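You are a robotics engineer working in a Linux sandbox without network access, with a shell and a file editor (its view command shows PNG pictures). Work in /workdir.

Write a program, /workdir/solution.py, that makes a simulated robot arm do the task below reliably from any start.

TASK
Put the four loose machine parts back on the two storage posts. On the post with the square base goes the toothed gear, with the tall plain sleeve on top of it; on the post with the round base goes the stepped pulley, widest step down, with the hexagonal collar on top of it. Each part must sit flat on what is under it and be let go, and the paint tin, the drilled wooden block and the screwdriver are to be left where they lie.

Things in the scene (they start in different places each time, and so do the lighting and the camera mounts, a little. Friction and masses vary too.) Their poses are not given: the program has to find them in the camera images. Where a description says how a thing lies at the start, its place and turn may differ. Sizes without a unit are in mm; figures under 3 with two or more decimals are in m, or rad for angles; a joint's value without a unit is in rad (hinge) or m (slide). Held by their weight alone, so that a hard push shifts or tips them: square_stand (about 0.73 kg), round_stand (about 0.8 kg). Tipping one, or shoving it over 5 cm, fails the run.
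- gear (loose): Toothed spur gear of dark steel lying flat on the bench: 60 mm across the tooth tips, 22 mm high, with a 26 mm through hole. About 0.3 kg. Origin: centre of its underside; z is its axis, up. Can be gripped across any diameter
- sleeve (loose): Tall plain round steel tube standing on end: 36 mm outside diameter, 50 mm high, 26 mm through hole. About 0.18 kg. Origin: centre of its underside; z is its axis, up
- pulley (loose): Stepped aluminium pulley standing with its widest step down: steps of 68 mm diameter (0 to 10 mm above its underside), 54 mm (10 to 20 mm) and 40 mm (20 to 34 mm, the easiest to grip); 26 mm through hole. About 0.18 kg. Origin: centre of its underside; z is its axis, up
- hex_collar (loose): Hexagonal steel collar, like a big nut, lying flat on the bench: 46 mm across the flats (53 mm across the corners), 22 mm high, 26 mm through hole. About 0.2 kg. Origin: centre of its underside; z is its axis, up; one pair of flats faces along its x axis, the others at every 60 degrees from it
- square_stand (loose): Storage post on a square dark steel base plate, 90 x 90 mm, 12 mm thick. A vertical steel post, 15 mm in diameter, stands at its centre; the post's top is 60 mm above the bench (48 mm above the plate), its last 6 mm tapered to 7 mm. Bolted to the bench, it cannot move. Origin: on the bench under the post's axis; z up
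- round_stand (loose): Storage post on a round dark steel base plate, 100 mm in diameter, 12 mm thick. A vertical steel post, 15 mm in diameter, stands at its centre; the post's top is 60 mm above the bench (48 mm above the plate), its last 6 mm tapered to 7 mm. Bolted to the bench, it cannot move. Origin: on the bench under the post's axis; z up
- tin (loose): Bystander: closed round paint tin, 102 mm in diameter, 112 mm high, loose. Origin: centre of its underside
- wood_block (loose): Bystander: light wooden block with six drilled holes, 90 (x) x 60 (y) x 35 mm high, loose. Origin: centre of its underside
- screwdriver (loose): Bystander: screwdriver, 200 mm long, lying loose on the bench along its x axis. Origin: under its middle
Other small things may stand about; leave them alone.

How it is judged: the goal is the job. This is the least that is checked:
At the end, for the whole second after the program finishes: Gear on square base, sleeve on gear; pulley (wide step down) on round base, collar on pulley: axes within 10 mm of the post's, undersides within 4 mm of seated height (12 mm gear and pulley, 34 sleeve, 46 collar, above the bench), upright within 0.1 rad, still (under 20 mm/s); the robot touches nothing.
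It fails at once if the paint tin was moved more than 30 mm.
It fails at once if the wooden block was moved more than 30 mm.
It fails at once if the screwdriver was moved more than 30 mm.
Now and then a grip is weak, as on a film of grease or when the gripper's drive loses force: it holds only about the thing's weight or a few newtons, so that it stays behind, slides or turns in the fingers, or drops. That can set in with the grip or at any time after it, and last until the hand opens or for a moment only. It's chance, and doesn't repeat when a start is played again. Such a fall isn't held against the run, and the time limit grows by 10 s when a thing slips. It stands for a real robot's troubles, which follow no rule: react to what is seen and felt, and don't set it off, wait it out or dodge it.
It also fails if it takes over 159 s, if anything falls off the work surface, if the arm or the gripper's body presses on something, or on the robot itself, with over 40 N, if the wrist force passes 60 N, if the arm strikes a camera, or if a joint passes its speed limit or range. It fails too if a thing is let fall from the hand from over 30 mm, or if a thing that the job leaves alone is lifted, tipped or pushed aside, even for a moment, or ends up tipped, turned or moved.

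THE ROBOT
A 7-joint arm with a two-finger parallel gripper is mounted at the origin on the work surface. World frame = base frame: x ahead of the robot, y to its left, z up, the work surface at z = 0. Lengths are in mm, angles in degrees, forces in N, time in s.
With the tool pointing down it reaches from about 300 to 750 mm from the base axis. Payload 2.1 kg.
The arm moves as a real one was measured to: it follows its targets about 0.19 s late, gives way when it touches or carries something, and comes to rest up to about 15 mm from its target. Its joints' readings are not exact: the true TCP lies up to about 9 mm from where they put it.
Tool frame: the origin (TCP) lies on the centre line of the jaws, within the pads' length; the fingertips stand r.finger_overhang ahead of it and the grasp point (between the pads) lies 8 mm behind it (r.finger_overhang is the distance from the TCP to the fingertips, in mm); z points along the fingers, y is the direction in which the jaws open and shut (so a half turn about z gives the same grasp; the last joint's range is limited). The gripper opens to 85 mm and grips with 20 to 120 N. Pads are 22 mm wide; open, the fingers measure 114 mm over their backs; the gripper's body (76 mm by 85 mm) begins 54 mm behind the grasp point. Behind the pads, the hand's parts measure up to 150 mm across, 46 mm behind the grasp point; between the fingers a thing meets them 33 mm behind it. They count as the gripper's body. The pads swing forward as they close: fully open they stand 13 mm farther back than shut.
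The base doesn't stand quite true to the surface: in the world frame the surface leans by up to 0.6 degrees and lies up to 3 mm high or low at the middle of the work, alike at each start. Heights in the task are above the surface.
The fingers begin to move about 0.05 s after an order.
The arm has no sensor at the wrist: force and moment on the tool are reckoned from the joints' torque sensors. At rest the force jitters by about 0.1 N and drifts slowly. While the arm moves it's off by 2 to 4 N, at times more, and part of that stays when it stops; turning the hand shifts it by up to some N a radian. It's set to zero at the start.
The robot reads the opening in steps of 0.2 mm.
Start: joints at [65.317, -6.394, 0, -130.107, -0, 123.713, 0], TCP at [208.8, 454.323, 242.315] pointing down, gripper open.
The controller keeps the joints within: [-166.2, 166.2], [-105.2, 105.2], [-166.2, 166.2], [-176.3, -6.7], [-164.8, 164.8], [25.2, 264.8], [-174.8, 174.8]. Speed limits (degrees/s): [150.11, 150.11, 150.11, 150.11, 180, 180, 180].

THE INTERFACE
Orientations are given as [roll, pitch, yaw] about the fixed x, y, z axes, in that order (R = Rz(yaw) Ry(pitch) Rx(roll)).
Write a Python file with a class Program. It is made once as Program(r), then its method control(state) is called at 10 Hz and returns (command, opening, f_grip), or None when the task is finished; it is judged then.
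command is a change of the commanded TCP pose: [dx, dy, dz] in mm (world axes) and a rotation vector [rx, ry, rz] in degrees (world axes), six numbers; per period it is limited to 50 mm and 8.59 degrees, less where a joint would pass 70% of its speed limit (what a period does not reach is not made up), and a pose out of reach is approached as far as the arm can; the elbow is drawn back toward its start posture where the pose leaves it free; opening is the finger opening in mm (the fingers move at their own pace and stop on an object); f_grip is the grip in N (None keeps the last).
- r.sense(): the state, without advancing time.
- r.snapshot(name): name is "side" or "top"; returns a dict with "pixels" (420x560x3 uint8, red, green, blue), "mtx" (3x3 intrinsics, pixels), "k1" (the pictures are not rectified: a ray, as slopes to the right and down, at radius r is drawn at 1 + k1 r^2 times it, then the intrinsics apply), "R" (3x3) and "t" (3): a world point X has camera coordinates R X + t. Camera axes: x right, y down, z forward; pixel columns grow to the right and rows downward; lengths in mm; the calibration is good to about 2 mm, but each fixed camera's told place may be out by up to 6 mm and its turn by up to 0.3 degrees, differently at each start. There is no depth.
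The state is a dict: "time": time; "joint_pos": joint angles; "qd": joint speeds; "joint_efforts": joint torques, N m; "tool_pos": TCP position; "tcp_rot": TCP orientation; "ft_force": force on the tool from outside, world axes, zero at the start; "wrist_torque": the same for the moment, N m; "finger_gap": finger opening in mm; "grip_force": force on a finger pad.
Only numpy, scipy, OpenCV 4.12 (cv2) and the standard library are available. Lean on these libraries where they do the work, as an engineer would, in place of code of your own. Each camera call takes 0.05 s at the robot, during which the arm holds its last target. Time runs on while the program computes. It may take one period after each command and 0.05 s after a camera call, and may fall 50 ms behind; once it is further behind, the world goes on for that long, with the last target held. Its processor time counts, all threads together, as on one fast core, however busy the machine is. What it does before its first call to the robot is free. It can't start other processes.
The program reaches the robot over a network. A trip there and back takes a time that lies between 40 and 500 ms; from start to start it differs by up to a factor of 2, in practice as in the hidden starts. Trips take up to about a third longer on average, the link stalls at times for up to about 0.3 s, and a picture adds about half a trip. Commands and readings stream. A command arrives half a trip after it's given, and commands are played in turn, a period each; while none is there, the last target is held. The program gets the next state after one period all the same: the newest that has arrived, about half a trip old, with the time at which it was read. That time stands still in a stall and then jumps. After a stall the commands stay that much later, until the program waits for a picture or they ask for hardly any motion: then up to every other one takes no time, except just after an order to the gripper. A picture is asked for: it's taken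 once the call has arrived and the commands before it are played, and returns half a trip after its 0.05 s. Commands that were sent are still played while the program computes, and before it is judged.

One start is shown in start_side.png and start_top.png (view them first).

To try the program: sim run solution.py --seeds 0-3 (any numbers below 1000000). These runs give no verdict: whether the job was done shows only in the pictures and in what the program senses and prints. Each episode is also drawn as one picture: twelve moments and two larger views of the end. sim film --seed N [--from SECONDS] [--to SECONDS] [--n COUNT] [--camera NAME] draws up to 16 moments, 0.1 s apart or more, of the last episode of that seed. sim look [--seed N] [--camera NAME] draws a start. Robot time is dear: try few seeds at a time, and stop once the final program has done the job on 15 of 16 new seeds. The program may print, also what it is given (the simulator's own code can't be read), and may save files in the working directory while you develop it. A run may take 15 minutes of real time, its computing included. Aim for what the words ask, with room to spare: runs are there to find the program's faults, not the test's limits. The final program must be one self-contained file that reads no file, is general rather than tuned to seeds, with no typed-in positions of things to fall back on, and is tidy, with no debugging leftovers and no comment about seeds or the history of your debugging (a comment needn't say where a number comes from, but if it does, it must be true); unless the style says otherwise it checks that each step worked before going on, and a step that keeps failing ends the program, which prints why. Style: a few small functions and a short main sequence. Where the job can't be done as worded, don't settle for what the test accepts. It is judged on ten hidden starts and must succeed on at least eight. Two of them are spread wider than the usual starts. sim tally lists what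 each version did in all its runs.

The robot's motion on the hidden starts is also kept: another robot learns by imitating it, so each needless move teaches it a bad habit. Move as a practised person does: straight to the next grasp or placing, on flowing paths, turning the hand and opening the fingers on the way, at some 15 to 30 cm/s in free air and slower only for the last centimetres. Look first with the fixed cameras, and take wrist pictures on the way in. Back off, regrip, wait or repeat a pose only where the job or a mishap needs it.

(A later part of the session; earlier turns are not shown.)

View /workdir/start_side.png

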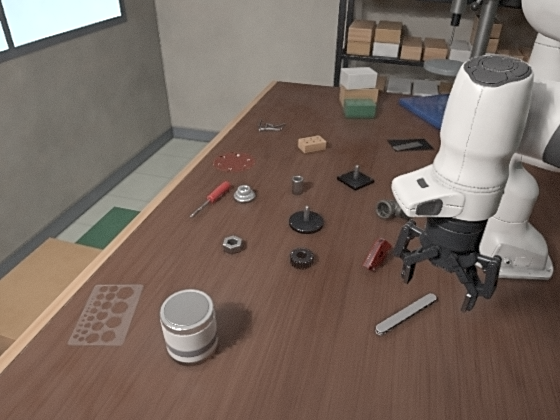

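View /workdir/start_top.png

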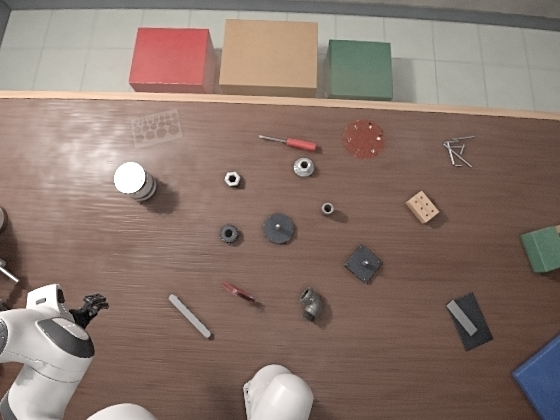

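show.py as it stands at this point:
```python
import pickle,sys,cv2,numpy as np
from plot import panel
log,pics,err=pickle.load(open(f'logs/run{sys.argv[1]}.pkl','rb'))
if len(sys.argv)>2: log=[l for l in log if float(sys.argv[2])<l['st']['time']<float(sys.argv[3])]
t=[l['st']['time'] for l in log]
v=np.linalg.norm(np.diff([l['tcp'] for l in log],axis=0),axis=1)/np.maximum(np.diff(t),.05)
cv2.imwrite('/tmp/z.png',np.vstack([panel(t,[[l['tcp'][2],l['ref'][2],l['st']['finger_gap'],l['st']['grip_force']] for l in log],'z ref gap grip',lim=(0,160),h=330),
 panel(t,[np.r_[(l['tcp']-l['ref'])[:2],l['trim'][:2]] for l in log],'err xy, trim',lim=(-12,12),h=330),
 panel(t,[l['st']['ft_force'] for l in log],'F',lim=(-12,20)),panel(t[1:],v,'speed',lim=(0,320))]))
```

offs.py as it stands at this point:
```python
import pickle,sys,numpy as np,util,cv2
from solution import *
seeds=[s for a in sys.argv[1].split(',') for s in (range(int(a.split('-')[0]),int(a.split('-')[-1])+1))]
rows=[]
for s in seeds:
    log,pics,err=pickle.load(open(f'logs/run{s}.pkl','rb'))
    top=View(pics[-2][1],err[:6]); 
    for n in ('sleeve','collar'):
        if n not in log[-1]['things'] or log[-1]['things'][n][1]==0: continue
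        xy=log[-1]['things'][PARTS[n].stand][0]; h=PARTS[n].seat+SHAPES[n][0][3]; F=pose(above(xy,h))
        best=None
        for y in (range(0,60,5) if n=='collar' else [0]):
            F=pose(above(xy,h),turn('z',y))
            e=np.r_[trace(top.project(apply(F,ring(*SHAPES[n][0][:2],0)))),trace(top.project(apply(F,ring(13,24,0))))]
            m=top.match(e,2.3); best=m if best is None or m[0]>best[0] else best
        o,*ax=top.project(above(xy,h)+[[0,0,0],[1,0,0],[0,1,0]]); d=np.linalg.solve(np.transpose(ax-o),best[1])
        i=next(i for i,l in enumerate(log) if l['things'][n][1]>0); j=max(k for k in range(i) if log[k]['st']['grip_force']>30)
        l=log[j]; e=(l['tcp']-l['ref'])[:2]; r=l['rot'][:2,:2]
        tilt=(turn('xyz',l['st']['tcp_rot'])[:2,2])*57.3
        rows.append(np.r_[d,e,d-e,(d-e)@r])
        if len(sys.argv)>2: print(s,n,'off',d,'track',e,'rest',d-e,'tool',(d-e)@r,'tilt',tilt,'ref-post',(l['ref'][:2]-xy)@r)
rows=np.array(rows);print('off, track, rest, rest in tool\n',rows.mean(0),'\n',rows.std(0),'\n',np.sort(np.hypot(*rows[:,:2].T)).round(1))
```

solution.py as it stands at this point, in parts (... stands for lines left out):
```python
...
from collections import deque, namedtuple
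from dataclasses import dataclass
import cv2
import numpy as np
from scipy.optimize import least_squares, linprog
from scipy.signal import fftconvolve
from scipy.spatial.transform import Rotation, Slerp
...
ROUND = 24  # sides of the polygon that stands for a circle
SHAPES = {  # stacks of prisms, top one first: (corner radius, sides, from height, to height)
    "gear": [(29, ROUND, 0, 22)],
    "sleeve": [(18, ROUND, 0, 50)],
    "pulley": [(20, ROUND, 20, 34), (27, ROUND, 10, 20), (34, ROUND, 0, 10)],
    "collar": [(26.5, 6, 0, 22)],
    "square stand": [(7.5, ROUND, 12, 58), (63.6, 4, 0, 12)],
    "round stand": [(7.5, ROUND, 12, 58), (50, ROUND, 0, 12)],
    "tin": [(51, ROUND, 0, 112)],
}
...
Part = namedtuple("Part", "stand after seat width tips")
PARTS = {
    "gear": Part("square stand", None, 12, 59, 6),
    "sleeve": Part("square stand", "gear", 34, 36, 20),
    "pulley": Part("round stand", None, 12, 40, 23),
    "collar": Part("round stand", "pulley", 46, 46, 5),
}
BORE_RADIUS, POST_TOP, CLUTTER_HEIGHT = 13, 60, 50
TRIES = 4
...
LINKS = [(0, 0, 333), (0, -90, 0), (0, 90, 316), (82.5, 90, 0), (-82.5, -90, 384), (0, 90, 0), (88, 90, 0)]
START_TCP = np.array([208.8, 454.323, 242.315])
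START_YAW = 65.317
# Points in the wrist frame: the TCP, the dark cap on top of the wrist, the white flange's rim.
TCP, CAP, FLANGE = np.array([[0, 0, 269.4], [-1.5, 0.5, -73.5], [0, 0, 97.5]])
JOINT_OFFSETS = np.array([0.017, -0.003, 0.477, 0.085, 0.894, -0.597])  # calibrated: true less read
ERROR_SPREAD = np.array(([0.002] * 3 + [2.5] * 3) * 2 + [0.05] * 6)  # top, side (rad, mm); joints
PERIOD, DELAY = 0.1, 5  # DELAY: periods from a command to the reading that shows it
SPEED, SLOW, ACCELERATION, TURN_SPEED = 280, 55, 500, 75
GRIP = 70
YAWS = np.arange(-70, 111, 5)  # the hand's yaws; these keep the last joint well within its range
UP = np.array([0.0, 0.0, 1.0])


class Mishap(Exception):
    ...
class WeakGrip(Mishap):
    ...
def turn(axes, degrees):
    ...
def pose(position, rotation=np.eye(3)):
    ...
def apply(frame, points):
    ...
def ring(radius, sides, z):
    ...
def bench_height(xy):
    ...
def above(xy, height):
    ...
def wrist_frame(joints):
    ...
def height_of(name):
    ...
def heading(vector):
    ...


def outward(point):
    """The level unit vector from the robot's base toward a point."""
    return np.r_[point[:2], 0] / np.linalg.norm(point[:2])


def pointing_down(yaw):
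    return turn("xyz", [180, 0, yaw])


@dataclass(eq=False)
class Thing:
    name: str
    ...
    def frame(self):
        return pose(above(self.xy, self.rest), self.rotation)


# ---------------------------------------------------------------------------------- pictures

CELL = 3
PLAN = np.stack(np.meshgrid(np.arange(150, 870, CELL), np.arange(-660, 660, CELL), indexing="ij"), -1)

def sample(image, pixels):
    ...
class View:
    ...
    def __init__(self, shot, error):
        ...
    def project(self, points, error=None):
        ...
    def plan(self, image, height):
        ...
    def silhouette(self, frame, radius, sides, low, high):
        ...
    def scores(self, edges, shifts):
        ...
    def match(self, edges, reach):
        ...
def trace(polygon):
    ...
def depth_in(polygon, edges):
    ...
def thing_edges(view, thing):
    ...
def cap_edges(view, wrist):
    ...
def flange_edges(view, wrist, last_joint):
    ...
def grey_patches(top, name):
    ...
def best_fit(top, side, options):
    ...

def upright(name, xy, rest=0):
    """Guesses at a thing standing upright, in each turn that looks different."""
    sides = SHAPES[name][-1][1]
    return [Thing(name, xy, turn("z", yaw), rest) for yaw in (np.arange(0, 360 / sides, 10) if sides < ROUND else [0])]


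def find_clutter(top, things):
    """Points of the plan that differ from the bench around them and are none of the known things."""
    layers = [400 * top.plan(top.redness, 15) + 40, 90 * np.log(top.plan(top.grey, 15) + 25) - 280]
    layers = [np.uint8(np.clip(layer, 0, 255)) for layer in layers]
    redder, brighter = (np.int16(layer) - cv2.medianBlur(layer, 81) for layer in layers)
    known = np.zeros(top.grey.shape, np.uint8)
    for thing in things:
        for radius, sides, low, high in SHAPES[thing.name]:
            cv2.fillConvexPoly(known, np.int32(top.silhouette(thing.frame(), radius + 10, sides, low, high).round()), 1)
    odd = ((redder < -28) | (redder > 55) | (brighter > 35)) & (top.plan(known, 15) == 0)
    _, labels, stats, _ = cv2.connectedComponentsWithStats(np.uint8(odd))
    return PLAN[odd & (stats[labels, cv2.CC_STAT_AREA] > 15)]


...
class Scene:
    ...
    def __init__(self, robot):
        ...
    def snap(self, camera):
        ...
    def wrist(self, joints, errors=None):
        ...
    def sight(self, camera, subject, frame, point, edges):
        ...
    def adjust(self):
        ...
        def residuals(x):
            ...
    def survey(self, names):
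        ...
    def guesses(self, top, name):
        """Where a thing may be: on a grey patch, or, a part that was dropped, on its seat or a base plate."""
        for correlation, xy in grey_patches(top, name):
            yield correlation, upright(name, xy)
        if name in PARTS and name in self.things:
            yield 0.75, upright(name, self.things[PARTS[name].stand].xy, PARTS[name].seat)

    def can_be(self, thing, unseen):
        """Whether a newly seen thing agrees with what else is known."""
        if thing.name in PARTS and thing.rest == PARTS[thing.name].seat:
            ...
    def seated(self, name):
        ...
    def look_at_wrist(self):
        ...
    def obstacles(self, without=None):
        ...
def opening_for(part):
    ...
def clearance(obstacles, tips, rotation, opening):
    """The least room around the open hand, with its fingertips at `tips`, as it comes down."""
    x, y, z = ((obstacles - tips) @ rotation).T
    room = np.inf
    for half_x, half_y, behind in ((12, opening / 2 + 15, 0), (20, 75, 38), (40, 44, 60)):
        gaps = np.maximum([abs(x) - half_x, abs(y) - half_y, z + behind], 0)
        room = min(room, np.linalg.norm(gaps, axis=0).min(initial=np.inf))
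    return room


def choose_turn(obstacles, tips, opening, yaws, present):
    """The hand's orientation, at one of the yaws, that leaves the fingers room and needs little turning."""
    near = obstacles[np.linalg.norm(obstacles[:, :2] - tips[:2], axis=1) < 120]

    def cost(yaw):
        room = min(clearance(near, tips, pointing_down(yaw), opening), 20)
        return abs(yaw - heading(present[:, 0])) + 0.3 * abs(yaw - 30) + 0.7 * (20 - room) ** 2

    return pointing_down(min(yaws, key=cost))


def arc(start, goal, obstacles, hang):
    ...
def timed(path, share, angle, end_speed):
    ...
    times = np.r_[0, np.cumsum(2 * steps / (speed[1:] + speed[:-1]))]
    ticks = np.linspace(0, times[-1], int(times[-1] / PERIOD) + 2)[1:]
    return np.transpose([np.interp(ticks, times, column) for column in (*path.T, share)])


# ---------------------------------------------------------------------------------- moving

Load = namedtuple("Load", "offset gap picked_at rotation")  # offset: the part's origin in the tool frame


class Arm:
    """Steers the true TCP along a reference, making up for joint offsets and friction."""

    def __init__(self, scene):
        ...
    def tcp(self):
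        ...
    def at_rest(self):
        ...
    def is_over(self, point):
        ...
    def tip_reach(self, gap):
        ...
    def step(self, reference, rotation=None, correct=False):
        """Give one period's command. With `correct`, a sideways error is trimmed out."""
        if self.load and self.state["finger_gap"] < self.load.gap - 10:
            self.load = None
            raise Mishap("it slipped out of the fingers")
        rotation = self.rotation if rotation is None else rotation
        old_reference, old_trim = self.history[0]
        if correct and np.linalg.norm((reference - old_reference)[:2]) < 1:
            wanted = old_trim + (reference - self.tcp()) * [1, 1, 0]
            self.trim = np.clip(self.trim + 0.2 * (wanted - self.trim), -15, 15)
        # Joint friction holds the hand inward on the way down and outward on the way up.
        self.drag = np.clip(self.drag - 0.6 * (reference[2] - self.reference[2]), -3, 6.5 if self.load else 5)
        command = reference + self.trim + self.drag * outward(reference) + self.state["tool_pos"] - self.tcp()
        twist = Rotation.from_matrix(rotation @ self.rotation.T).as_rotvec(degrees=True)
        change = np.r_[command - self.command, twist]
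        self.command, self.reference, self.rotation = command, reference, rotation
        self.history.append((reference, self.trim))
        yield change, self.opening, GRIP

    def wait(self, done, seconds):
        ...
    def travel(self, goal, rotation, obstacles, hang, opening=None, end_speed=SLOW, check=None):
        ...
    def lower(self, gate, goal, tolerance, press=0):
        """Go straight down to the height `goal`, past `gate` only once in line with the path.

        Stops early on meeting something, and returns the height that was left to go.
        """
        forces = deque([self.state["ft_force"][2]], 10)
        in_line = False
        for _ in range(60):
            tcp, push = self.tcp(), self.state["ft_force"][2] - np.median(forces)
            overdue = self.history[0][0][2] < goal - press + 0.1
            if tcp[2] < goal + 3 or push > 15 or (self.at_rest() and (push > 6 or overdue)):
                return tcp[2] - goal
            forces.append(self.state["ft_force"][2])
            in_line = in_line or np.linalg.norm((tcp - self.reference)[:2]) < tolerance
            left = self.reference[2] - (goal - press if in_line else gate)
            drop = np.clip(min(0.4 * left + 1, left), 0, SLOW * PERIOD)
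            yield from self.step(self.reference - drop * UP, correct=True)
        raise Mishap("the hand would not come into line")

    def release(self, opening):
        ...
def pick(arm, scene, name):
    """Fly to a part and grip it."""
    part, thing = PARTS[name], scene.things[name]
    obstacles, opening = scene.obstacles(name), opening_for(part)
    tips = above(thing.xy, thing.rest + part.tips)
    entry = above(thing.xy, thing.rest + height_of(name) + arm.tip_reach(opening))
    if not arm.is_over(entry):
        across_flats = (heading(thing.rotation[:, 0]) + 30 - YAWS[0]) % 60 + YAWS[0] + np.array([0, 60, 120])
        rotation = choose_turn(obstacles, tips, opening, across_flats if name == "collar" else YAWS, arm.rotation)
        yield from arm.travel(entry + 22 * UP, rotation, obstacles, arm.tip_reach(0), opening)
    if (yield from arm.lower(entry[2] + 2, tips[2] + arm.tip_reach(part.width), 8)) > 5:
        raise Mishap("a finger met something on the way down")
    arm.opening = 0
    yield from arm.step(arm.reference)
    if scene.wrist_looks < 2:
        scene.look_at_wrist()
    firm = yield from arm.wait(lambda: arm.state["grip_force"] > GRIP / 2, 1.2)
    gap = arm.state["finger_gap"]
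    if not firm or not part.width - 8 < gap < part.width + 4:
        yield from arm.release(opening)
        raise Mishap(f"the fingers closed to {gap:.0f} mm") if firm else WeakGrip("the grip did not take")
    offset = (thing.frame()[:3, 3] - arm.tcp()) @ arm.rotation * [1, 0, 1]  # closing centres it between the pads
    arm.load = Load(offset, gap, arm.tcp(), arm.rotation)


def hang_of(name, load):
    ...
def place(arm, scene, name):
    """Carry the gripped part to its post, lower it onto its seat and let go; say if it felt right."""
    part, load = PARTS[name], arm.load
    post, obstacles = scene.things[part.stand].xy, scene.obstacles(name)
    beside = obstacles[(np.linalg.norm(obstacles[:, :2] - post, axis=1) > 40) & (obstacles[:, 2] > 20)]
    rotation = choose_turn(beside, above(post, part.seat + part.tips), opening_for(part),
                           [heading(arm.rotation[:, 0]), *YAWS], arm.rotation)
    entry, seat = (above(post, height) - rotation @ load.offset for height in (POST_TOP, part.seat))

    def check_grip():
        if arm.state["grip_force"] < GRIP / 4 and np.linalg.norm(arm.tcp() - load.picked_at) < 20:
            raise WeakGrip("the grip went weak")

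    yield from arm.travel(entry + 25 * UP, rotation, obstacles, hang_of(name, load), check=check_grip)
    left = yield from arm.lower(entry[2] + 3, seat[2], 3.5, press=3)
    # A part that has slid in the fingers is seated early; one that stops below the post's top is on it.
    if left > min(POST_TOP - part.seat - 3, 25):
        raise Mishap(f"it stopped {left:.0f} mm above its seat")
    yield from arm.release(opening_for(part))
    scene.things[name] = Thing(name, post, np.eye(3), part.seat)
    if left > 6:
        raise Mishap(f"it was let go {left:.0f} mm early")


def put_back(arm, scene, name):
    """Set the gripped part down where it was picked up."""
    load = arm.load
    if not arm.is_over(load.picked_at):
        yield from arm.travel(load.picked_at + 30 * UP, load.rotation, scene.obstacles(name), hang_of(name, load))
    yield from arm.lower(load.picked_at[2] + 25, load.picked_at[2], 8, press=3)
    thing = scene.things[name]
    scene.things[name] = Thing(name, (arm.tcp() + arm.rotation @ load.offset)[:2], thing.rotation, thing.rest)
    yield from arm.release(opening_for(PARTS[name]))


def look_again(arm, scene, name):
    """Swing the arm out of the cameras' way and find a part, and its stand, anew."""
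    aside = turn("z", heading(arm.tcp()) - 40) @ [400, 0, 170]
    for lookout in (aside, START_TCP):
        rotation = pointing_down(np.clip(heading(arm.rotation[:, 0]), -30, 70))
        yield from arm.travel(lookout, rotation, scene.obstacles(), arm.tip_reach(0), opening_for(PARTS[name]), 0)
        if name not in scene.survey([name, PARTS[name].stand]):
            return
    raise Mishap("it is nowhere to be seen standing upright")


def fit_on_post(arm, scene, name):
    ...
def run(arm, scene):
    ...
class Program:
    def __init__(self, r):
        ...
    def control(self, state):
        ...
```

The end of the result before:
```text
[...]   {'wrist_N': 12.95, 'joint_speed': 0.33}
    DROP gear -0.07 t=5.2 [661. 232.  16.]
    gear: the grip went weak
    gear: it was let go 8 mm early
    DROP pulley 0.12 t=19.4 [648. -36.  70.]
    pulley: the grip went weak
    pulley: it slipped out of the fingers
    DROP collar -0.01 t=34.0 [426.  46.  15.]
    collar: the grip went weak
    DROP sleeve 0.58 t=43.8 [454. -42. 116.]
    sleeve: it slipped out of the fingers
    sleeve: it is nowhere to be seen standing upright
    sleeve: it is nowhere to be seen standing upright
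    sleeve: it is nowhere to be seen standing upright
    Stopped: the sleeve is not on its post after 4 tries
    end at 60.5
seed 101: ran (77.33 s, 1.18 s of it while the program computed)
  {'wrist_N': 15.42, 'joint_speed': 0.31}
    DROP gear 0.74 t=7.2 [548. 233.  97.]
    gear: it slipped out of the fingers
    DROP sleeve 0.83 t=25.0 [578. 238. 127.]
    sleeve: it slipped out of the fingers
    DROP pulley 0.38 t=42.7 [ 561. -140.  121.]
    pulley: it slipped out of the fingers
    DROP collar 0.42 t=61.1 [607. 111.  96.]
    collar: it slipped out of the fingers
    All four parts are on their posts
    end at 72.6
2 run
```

```bash
cd /workdir; python3 show.py 18; cp /tmp/z.png /tmp/y.png; python3 show.py 16; ls -t pics | head -3; python3 offs.py 16-19 v
```

View /tmp/y.png

View /tmp/z.png

```text
film_58_101.png
film_58_100.png
film_56_19.png
16 sleeve off [-5.11 -1.72] track [-5.66 -0.61] rest [ 0.55 -1.11] tool [-0.08  1.24] tilt [-0.78 -0.27] ref-post [-1.54  0.  ]
16 collar off [ 1.79 -0.45] track [-0.02 -0.44] rest [ 1.82 -0.  ] tool [0.9  1.58] tilt [-0.77 -0.15] ref-post [ 2.2 -0. ]
17 sleeve off [ 2.32 -0.56] track [ 1.74 -0.13] rest [ 0.58 -0.42] tool [-0.14  0.71] tilt [-0.78 -0.15] ref-post [ 0.81 -0.  ]
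17 collar off [ 4.21 -1.03] track [5.26 0.35] rest [-1.05 -1.38] tool [-1.65 -0.51] tilt [-0.67 -0.23] ref-post [ 1.65 -0.  ]
18 sleeve off [1.72 2.33] track [ 2.49 -0.77] rest [-0.78  3.1 ] tool [ 2.48 -2.01] tilt [-1.05  0.08] ref-post [-2.18 -0.  ]
18 collar off [4.8  2.82] track [3.87 1.6 ] rest [0.94 1.21] tool [ 1.53 -0.06] tilt [-0.97 -0.09] ref-post [ 2.06 -0.  ]
19 sleeve off [-0.04 -1.11] track [-0.04 -2.04] rest [0.01 0.93] tool [ 0.84 -0.39] tilt [-0.99  0.14] ref-post [ 3.4 -0. ]
19 collar off [1.91 1.33] track [ 2.62 -0.24] rest [-0.71  1.57] tool [ 1.  -1.4] tilt [-0.86  0.  ] ref-post [-2.58  0.  ]
off, track, rest, rest in tool
 [ 1.45  0.2   1.28 -0.29  0.17  0.49  0.61 -0.11] 
 [2.86 1.6  3.11 0.96 0.92 1.41 1.16 1.16] 
 [1.1 1.8 2.3 2.4 2.9 4.3 5.4 5.6]
```

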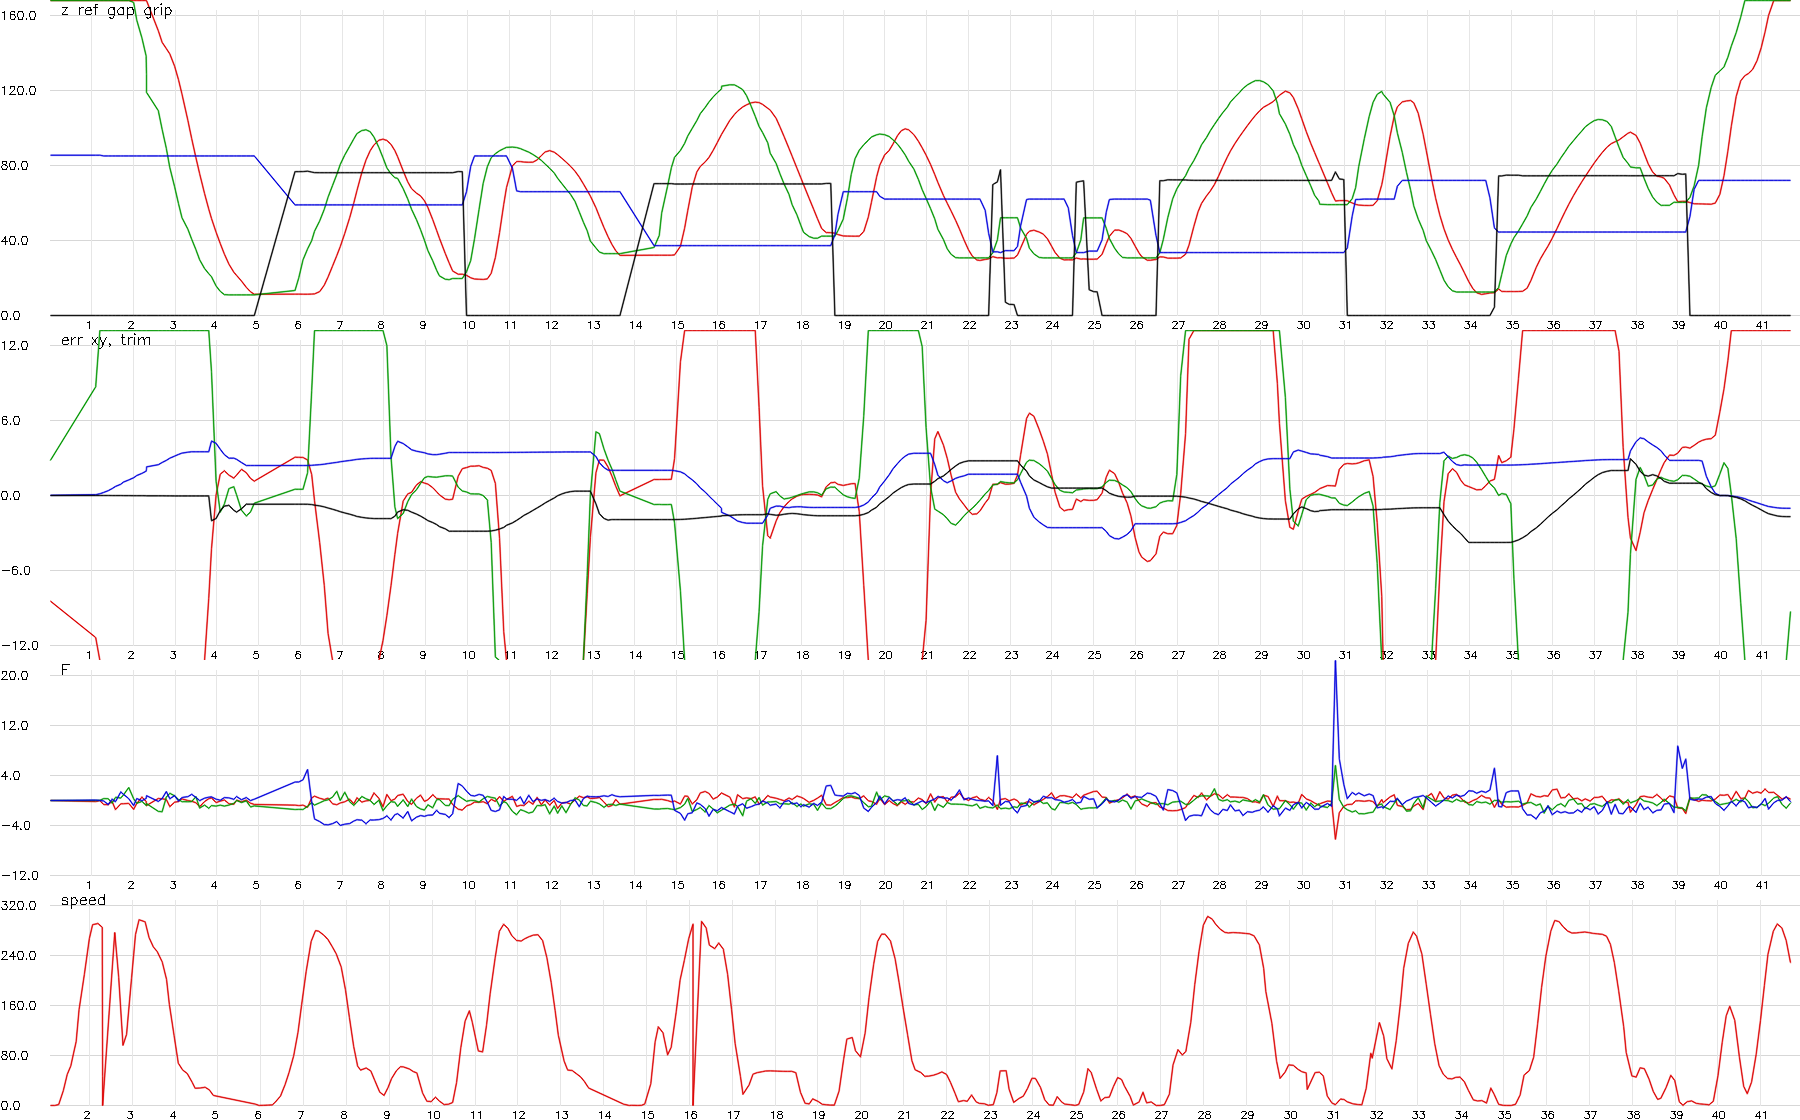

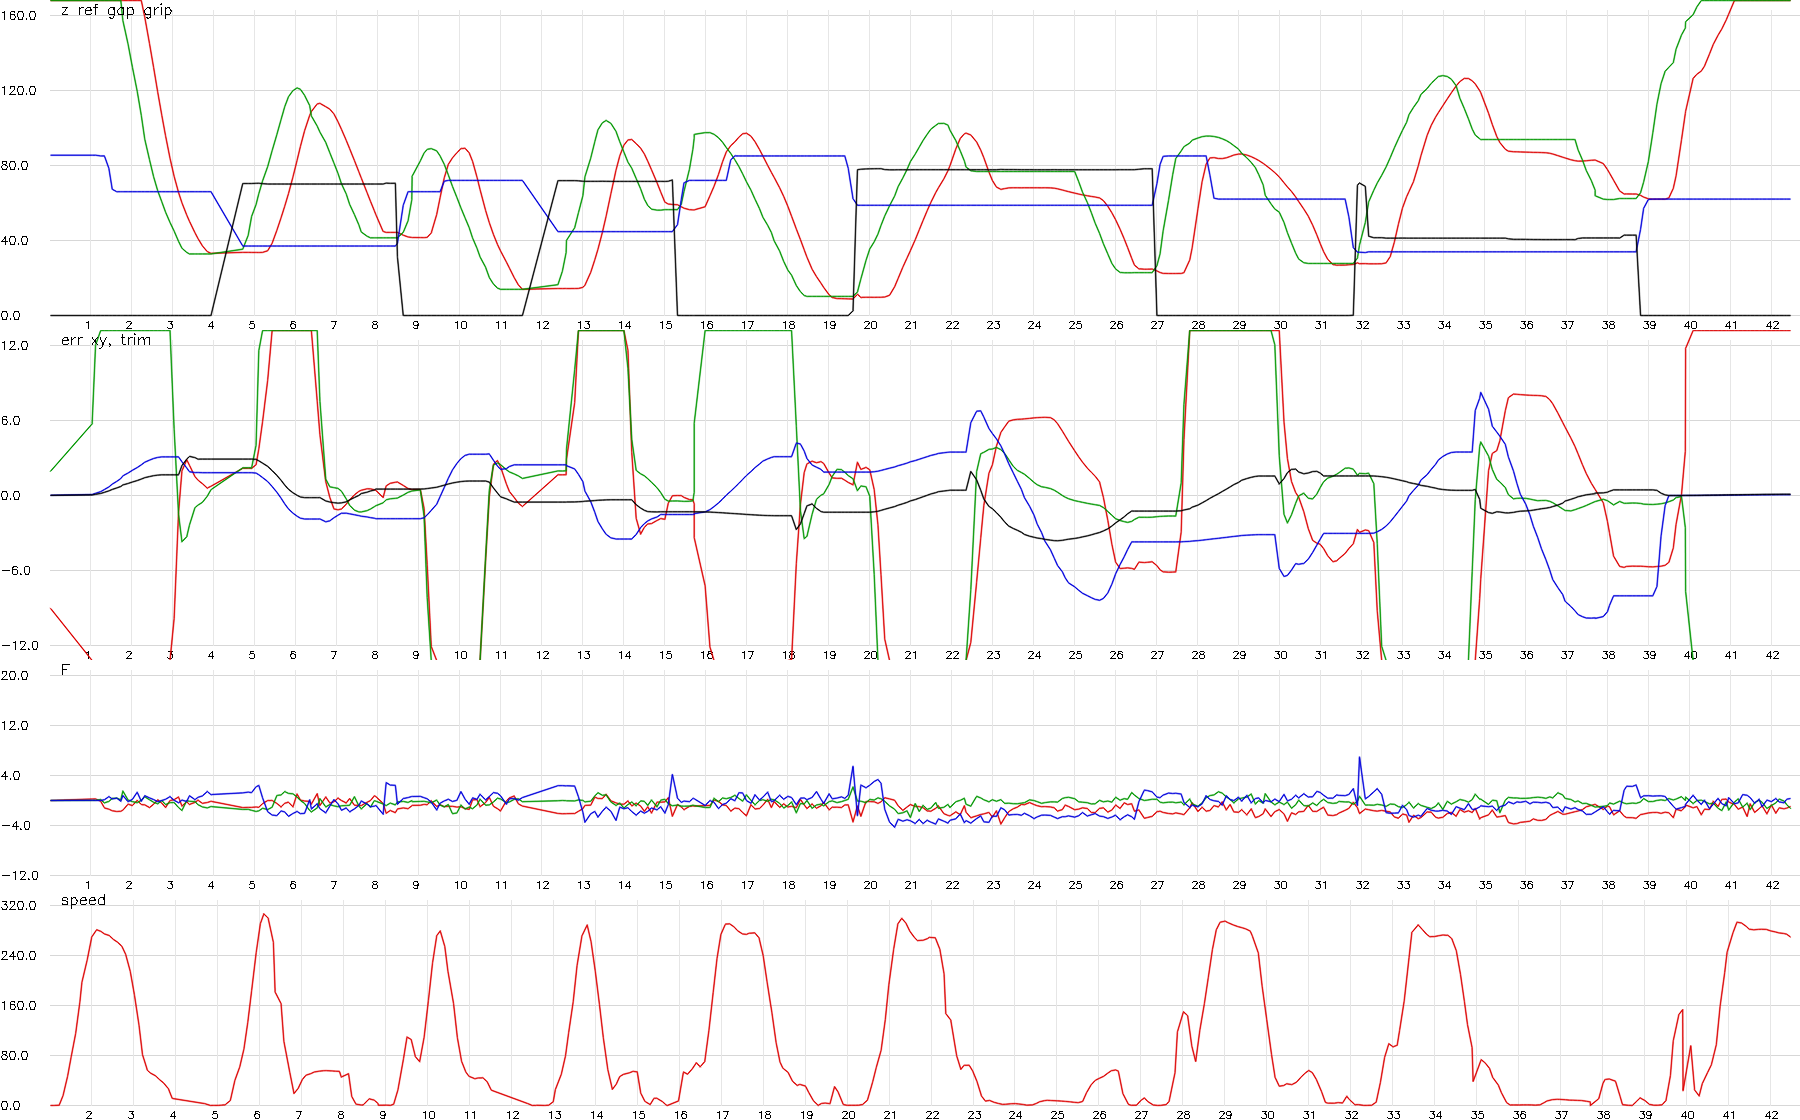

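```bash
cd /workdir; cat > grips.py <<'E'
import pickle,sys,numpy as np,util
seeds=[s for a in sys.argv[1].split(',') for s in (range(int(a.split('-')[0]),int(a.split('-')[-1])+1))]
for s in seeds:
    log,pics,err=pickle.load(open(f'logs/run{s}.pkl','rb'))
    for i in range(1,len(log)):
        if log[i]['st']['grip_force']>0>=log[i-1]['st']['grip_force'] and log[i]['open']==0:
            j=i
            while j<len(log) and log[j]['open']==0: j+=1
            F=np.array([l['st']['grip_force'] for l in log[i:j]]);g=np.array([l['st']['finger_gap'] for l in log[i:j]])
            n,(xy,_)=min(log[i]['things'].items(),key=lambda t:np.linalg.norm(t[1][0]-log[i]['tcp'][:2]))
            if (len(F)>2 and F[2:].min()<62) or n in sys.argv[2:]: print(s,n,'t%.1f'%log[i]['st']['time'],'off',(xy-log[i]['tcp'][:2])@log[i]['rot'][:2,:2],'F',F[:12].round(),'gap',g[:12].round(1),'min',F[2:].min().round())
E
python3 grips.py 0-19 sleeve
```

View /workdir/pics/film_58_100.png

```text
0 sleeve t21.5 off [-1.7  -0.73] F [ 2. 70. 70. 70. 70. 70. 70. 70. 70. 70. 70. 70.] gap [36.2 34.4 34.4 34.4 34.4 34.4 34.4 34.4 34.4 34.4 34.4 34.4] min 70.0
1 sleeve t20.5 off [-1.1  -1.67] F [70. 70. 70. 70. 70. 70. 70. 70. 70. 70. 70. 70.] gap [35. 35. 35. 35. 35. 35. 35. 35. 35. 35. 35. 35.] min 70.0
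2 sleeve t13.7 off [ 0.45 -0.15] F [71. 71. 71. 71. 71. 70. 70. 70. 70. 70. 70. 70.] gap [33.9 33.9 33.9 33.9 33.9 33.9 33.9 33.9 33.9 33.9 33.9 33.9] min 70.0
3 sleeve t13.7 off [-0.58 -1.84] F [78. 78. 78. 68. 68. 68. 68. 67. 67. 67. 67. 67.] gap [33.3 33.3 33.3 33.5 33.5 33.5 33.5 33.5 33.5 33.5 33.5 33.5] min 67.0
4 sleeve t32.9 off [-0.89 -3.06] F [70. 70. 70. 70. 70. 70. 70. 70. 70. 70. 70. 70.] gap [34.4 34.4 34.4 34.4 34.4 34.4 34.4 34.4 34.4 34.4 34.4 34.4] min 70.0
5 sleeve t15.6 off [-0.51 -0.63] F [70. 70. 70. 70. 70. 70. 70. 70. 70. 70. 70. 70.] gap [33.9 33.9 33.9 33.9 33.9 33.9 33.9 33.9 33.9 33.9 33.9 33.9] min 70.0
6 sleeve t26.6 off [-0.94  0.24] F [13. 70. 66. 26.  6.  6.  6.  6.  6.  5.  4. 74.] gap [36.4 34.8 34.2 34.2 34.6 34.6 34.6 34.6 34.6 34.6 34.6 32.3] min 4.0
7 sleeve t32.3 off [-0.6  -2.24] F [70. 70. 71. 71. 71. 71. 71. 71. 71. 70. 70. 70.] gap [33.5 33.5 33.5 33.5 33.5 33.5 33.5 33.5 33.5 33.5 33.5 33.5] min 70.0
8 sleeve t31.1 off [-1.6  -0.55] F [37. 70. 71. 71. 71. 71. 71. 71. 71. 70. 70. 70.] gap [34.2 33.5 33.5 33.5 33.5 33.5 33.5 33.5 33.5 33.5 33.5 33.5] min 70.0
9 sleeve t13.2 off [-0.8  -1.34] F [70. 70. 70. 70. 70. 70. 70. 70. 70. 70. 70. 70.] gap [35. 35. 35. 35. 35. 35. 35. 35. 35. 35. 35. 35.] min 70.0
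10 sleeve t30.2 off [-2.15 -3.  ] F [70. 71. 70. 70. 70. 70. 70. 70. 70. 70. 70. 70.] gap [34.6 34.6 34.6 34.6 34.6 34.6 34.6 34.6 34.6 34.6 34.6 34.6] min 70.0
11 sleeve t31.1 off [-1.32 -1.46] F [47. 70. 70. 70. 70. 70. 70. 70. 70. 70. 70. 70.] gap [35.4 34.8 34.8 34.8 34.8 34.8 34.8 34.8 34.8 34.8 34.8 34.8] min 70.0
12 sleeve t15.3 off [-0.66 -1.48] F [70. 70. 70. 70. 70. 70. 70. 70. 70. 70. 70. 70.] gap [34.6 34.6 34.6 34.6 34.6 34.6 34.6 34.6 34.6 34.6 34.6 34.6] min 70.0
13 gear t12.4 off [ 0.32 -1.02] F [77. 77. 63. 61. 61. 61. 60. 60. 60. 60. 60. 60.] gap [59.  59.  59.4 59.4 59.4 59.4 59.4 59.4 59.4 59.4 59.4 59.4] min 60.0
13 sleeve t29.7 off [-1.9  -2.89] F [70. 71. 70. 70. 70. 70. 71. 71. 70. 70. 70. 70.] gap [33.7 33.7 33.7 33.7 33.7 33.7 33.7 33.7 33.7 33.7 33.7 33.7] min 70.0
14 sleeve t12.5 off [-2.42 -1.34] F [72. 72. 72. 72. 72. 71. 71. 71. 71. 71. 71. 71.] gap [33.7 33.7 33.7 33.7 33.7 33.7 33.7 33.5 33.5 33.5 33.5 33.5] min 71.0
15 sleeve t23.9 off [ 0.46 -0.01] F [70. 70. 70. 70. 70. 70. 70. 70. 70. 70. 70. 70.] gap [34.8 34.8 34.8 34.8 34.8 34.8 34.8 34.8 34.8 34.8 34.8 34.8] min 70.0
16 sleeve t31.8 off [2.29 3.75] F [ 0. 70. 71. 69. 42. 41. 41. 41. 41. 41. 41. 41.] gap [36.2 33.7 33.7 33.5 33.9 33.9 33.9 33.9 33.9 33.9 33.9 33.9] min 40.0
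17 sleeve t14.0 off [-0.81 -0.83] F [72. 72. 72. 72. 72. 72. 72. 72. 72. 72. 72. 72.] gap [33.5 33.5 33.5 33.5 33.5 33.5 33.5 33.5 33.5 33.5 33.5 33.5] min 72.0
18 sleeve t22.6 off [-1.14 -0.46] F [70. 71. 78.] gap [33.9 33.9 33.5] min 78.0
18 sleeve t24.6 off [-0.09  0.83] F [71. 72. 72.] gap [33.5 33.5 33.5] min 72.0
18 sleeve t26.6 off [2.18 2.11] F [72. 72. 72. 72. 72. 72. 72. 72. 72. 72. 72. 72.] gap [33.5 33.5 33.5 33.5 33.5 33.5 33.5 33.5 33.5 33.5 33.5 33.5] min 72.0
19 sleeve t13.9 off [-3.4  -2.88] F [71. 71. 71. 71. 71. 71. 71. 71. 71. 71. 71. 71.] gap [33.5 33.5 33.5 33.5 33.5 33.5 33.5 33.5 33.5 33.5 33.5 33.5] min 71.0
```

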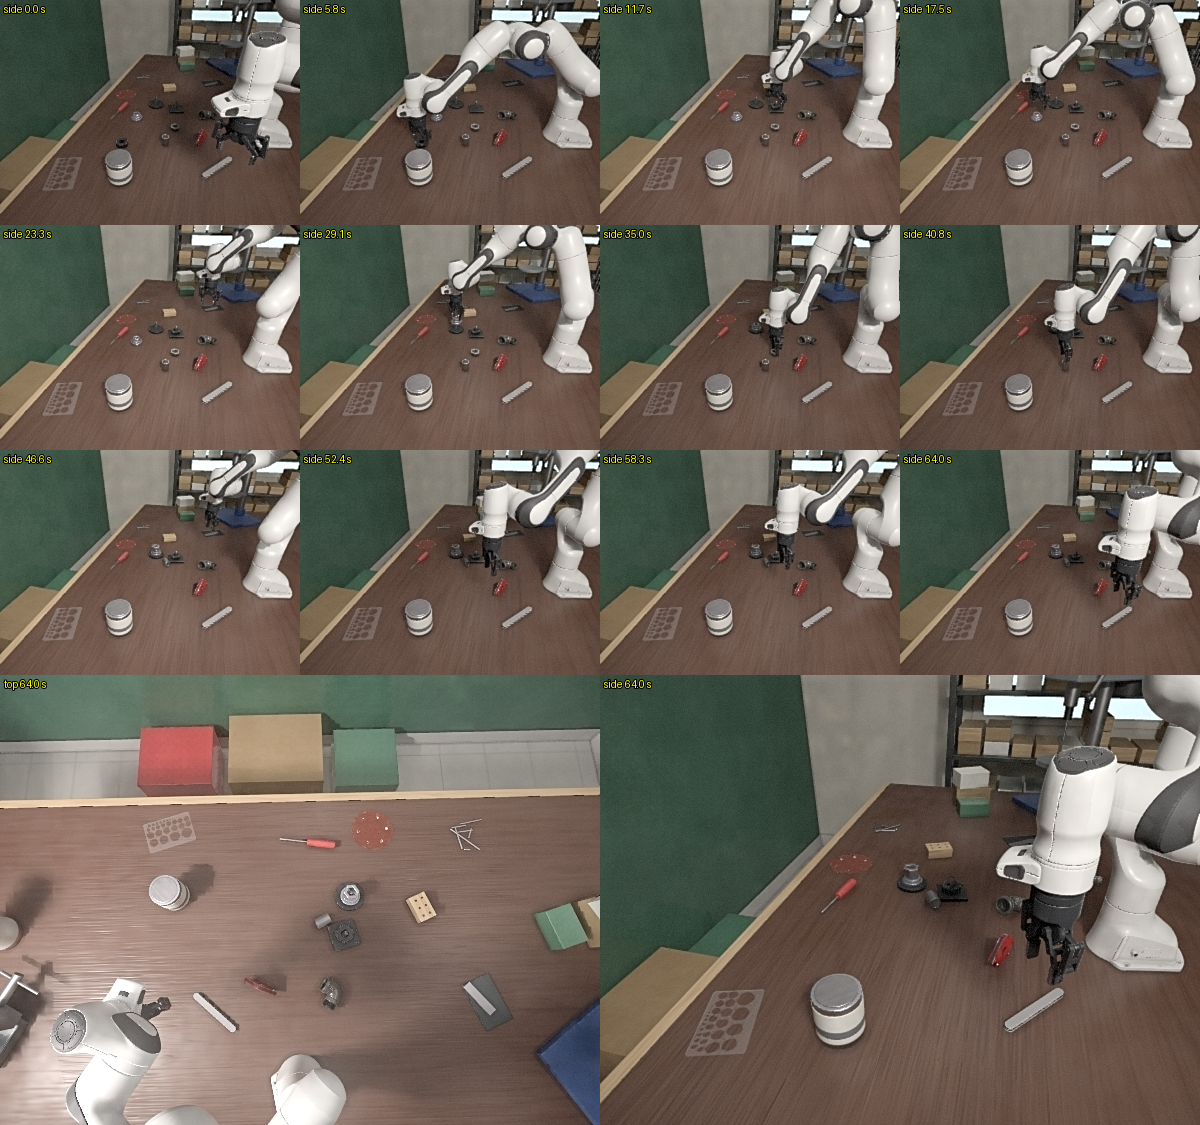

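```bash
cd /workdir; python3 - <<'E'
s=open('solution.py').read()
def rep(a,b):
    global s
    assert a in s,a
    s=s.replace(a,b)
rep("PERIOD, DELAY = 0.1, 5 ","PERIOD, DELAY = 0.1, 7 ")
rep("self.trim + 0.2 * (wanted","self.trim + 0.12 * (wanted")
rep("if tcp[2] < goal + 3 or push","if max(tcp[2], self.reference[2]) < goal + 3 or push")
rep("seat[2], 3.5, press=3)","seat[2], 5, press=3)")
rep('''        return pose(above(self.xy, self.rest), self.rotation)
''','''        return pose(above(self.xy, self.rest), self.rotation)

    def middle(self):
        return apply(self.frame(), height_of(self.name) / 2 * UP)

    def lies(self):
        return self.rotation[2, 2] < 0.5
''')
rep('''def pointing_down(yaw):
    return turn("xyz", [180, 0, yaw])''','''def pointing_down(yaw, tilt=0):
    """The hand's orientation; `tilt` is about the direction in which the jaws close."""
    return turn("xyz", [180, tilt, yaw])''')
rep('''def find_clutter(''','''def toppled_sleeve(xy):
    """Guesses at the sleeve lying on its side with its middle at xy."""
    turns = [turn("yz", [90, yaw]) for yaw in range(0, 360, 10)]
    return [Thing("sleeve", xy - height_of("sleeve") / 2 * rotation[:2, 2], rotation, 18) for rotation in turns]


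def find_clutter(''')
rep('''PARTS[name].stand].xy, PARTS[name].seat)
''','''PARTS[name].stand].xy, PARTS[name].seat)
        if name == "sleeve" and name in self.things:
            for correlation, xy in grey_patches(top, name):
                yield correlation, toppled_sleeve(xy)
''')
rep('''((12, opening / 2 + 15, 0), (20, 75, 38), (40, 44, 60))''','''((12, opening / 2 + 15, 0), (20, 75, 38), (40, 44, 60), (100, 100, 170))''')
a=s.index('def choose_turn'); b=s.index('def arc(')
s=s[:a]+'''def choose_turn(obstacles, tips, opening, options, present):
    """Of the (yaw, tilt) options, the one that leaves the hand room and needs little turning."""
    near = obstacles[np.linalg.norm(obstacles[:, :2] - tips[:2], axis=1) < 120 + 2 * obstacles[:, 2]]

    def cost(option):
        yaw, rotation = option[0], pointing_down(*option)
        room = min(clearance(near, tips, rotation, opening), 20)
        overreach = max(0, np.linalg.norm((tips - TCP[2] * rotation[:, 2])[:2]) - 680)
        return abs(yaw - heading(present[:, 0])) + 0.3 * abs(yaw - 30) + 0.7 * (20 - room) ** 2 + overreach

    return min(options, key=cost)


def grasp_options(thing):
    """The (yaw, tilt) at which a part can be gripped.

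    A toppled sleeve is taken with the hand tilted by 45 degrees: the opposite tilt stands it up.
    """
    def yaws(direction, period):
        return np.arange(YAWS[0], YAWS[-1], period) + (heading(direction) - YAWS[0]) % period

    if thing.lies():
        return [(yaw, tilt) for yaw in yaws(thing.rotation[:, 2], 180) for tilt in (-45, 45)]
    return [(yaw, 0) for yaw in (yaws(thing.rotation[:, 1], 60) if thing.name == "collar" else YAWS)]


'''+s[b:]
rep('''"offset gap picked_at rotation")  # offset: the part's origin in the tool frame''','''"offset gap picked_at yaw tilt")  # offset: the part's underside in the tool frame''')
a=s.index('    tips = above(thing.xy, thing.rest + part.tips)'); b=s.index('        raise Mishap("a finger met')
s=s[:a]+'''    yaw, tilt = choose_turn(obstacles, above(thing.middle(), thing.rest + (-10 if thing.lies() else part.tips)),
                            opening, grasp_options(thing), arm.rotation)
    rotation = pointing_down(yaw, tilt)
    past_middle = 8 if thing.lies() else height_of(name) / 2 - part.tips
    grasp = thing.middle() + (past_middle - arm.tip_reach(part.width)) * rotation[:, 2]
    entry = grasp + (height_of(name) - part.tips) * UP
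    if not arm.is_over(entry):
        yield from arm.travel(entry + 15 * UP, rotation, obstacles, arm.tip_reach(0), opening)
    if (yield from arm.lower(entry[2], grasp[2], 8)) > 5:
'''+s[b:]
rep('''    offset = (thing.frame()[:3, 3] - arm.tcp()) @ arm.rotation * [1, 0, 1]  # closing centres it between the pads
    arm.load = Load(offset, gap, arm.tcp(), arm.rotation)''','''    middle = (thing.middle() - arm.tcp()) @ arm.rotation * [1, 0, 1]  # closing centres it between the pads
    underside = middle - height_of(name) / 2 * UP @ pointing_down(0, -tilt)
    arm.load = Load(underside, gap, arm.tcp(), heading(arm.rotation[:, 0]), tilt)''')
rep('''    rotation = choose_turn(beside, above(post, part.seat + part.tips), opening_for(part),
                           [heading(arm.rotation[:, 0]), *YAWS], arm.rotation)
''','''    options = [(yaw, -load.tilt) for yaw in (load.yaw, *YAWS)]
    rotation = pointing_down(*choose_turn(beside, above(post, part.seat + part.tips), opening_for(part), options, arm.rotation))
''')
rep("load.picked_at + 30 * UP, load.rotation, scene","load.picked_at + 30 * UP, pointing_down(load.yaw, load.tilt), scene")
rep("(arm.tcp() + arm.rotation @ load.offset)[:2], thing","thing.xy + (arm.tcp() - load.picked_at)[:2], thing")
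rep("it is nowhere to be seen standing upright","it is not to be seen in a pose it can be gripped in")
open('solution.py','w').write(s)
E
cat > seatscore.py <<'E'
import pickle,sys,numpy as np,util,cv2
from solution import *
class R:
    def __init__(s,d): s.d=d
    def snapshot(s,n): return s.d[n]
res={}
for s in [*range(20),100,101]:
    log,pics,err=pickle.load(open(f'logs/run{s}.pkl','rb'))
    for i in range(len(pics)-1):
        if pics[i][0]=='top' and pics[i+1][0]=='side' and abs(pics[i][2]['time']-pics[i+1][2]['time'])<1:
            l=min(log,key=lambda l:abs(l['st']['time']-pics[i+1][2]['time']))
            top,side=View(pics[i][1],err[:6]),View(pics[i+1][1],err[6:12])
            for n,p in PARTS.items():
                on=lambda m:i>0 and l['things'][m][1]==PARTS[m].seat
                upper=[m for m in PARTS if PARTS[m].after==n]
                if (p.after and not on(p.after)) or (upper and on(upper[0])): continue
                sc,t=best_fit(top,side,upright(n,l['things'][p.stand][0],p.seat))
                res.setdefault((n,bool(on(n))),[]).append(sc)
for k in sorted(res): print(k,np.sort(res[k]).round(2))
log,pics,err=pickle.load(open('logs/run100.pkl','rb'))
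top,side=View(pics[-2][1],err[:6]),View(pics[-1][1],err[6:12])
for n in ('sleeve','collar'):
  for c,xy in grey_patches(top,n):
    sc,t=best_fit(top,side,toppled_sleeve(xy)); print(n,c,xy,sc,t.middle(),heading(t.rotation[:,2]),best_fit(top,side,upright('sleeve',xy))[0])
E
python3 seatscore.py
```

```text
('collar', False) [0.3]
('collar', True) [0.53 0.54 0.58 0.58 0.59 0.59 0.59 0.59 0.6  0.6  0.61 0.61 0.61 0.62 0.62 0.62 0.63 0.63 0.64 0.66 0.66 0.66 0.67 0.67 0.67 0.67 0.68 0.68 0.68 0.69 0.7  0.7  0.7  0.71 0.71 0.72 0.73 0.73 0.73
 0.74 0.77 0.79 0.79 0.8 ]
('gear', False) [0.11 0.14 0.15 0.17 0.17 0.17 0.17 0.17 0.18 0.18 0.21 0.22 0.22 0.23 0.23 0.24 0.26 0.26 0.26 0.27 0.28 0.29 0.29 0.29]
('gear', True) [0.26 0.3  0.41 0.41 0.43 0.44 0.45 0.45 0.46 0.49 0.49 0.5 ]
('pulley', False) [0.15 0.16 0.17 0.2  0.2  0.2  0.21 0.21 0.21 0.21 0.22 0.23 0.23 0.23 0.24 0.24 0.25 0.25 0.27 0.27 0.28 0.29 0.29 0.29 0.29 0.29 0.3  0.31]
('pulley', True) [0.68]
('sleeve', False) [0.09 0.1  0.26 0.26 0.27 0.27 0.27 0.27 0.28 0.28 0.29 0.33]
('sleeve', True) [0.58 0.58 0.58 0.58 0.62 0.63 0.63 0.63 0.63 0.64 0.64 0.65 0.65 0.65 0.65 0.66 0.68 0.69 0.69 0.7  0.7  0.7  0.71 0.72 0.72 0.72 0.73 0.73 0.75 0.76 0.76 0.77 0.79 0.8  0.8  0.8  0.8 ]
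collar 0.6660292744636536 [498 -87] 0.6084509 [499.2  -86.38  17.1 ] 119.99999999999999 0.26746467
```

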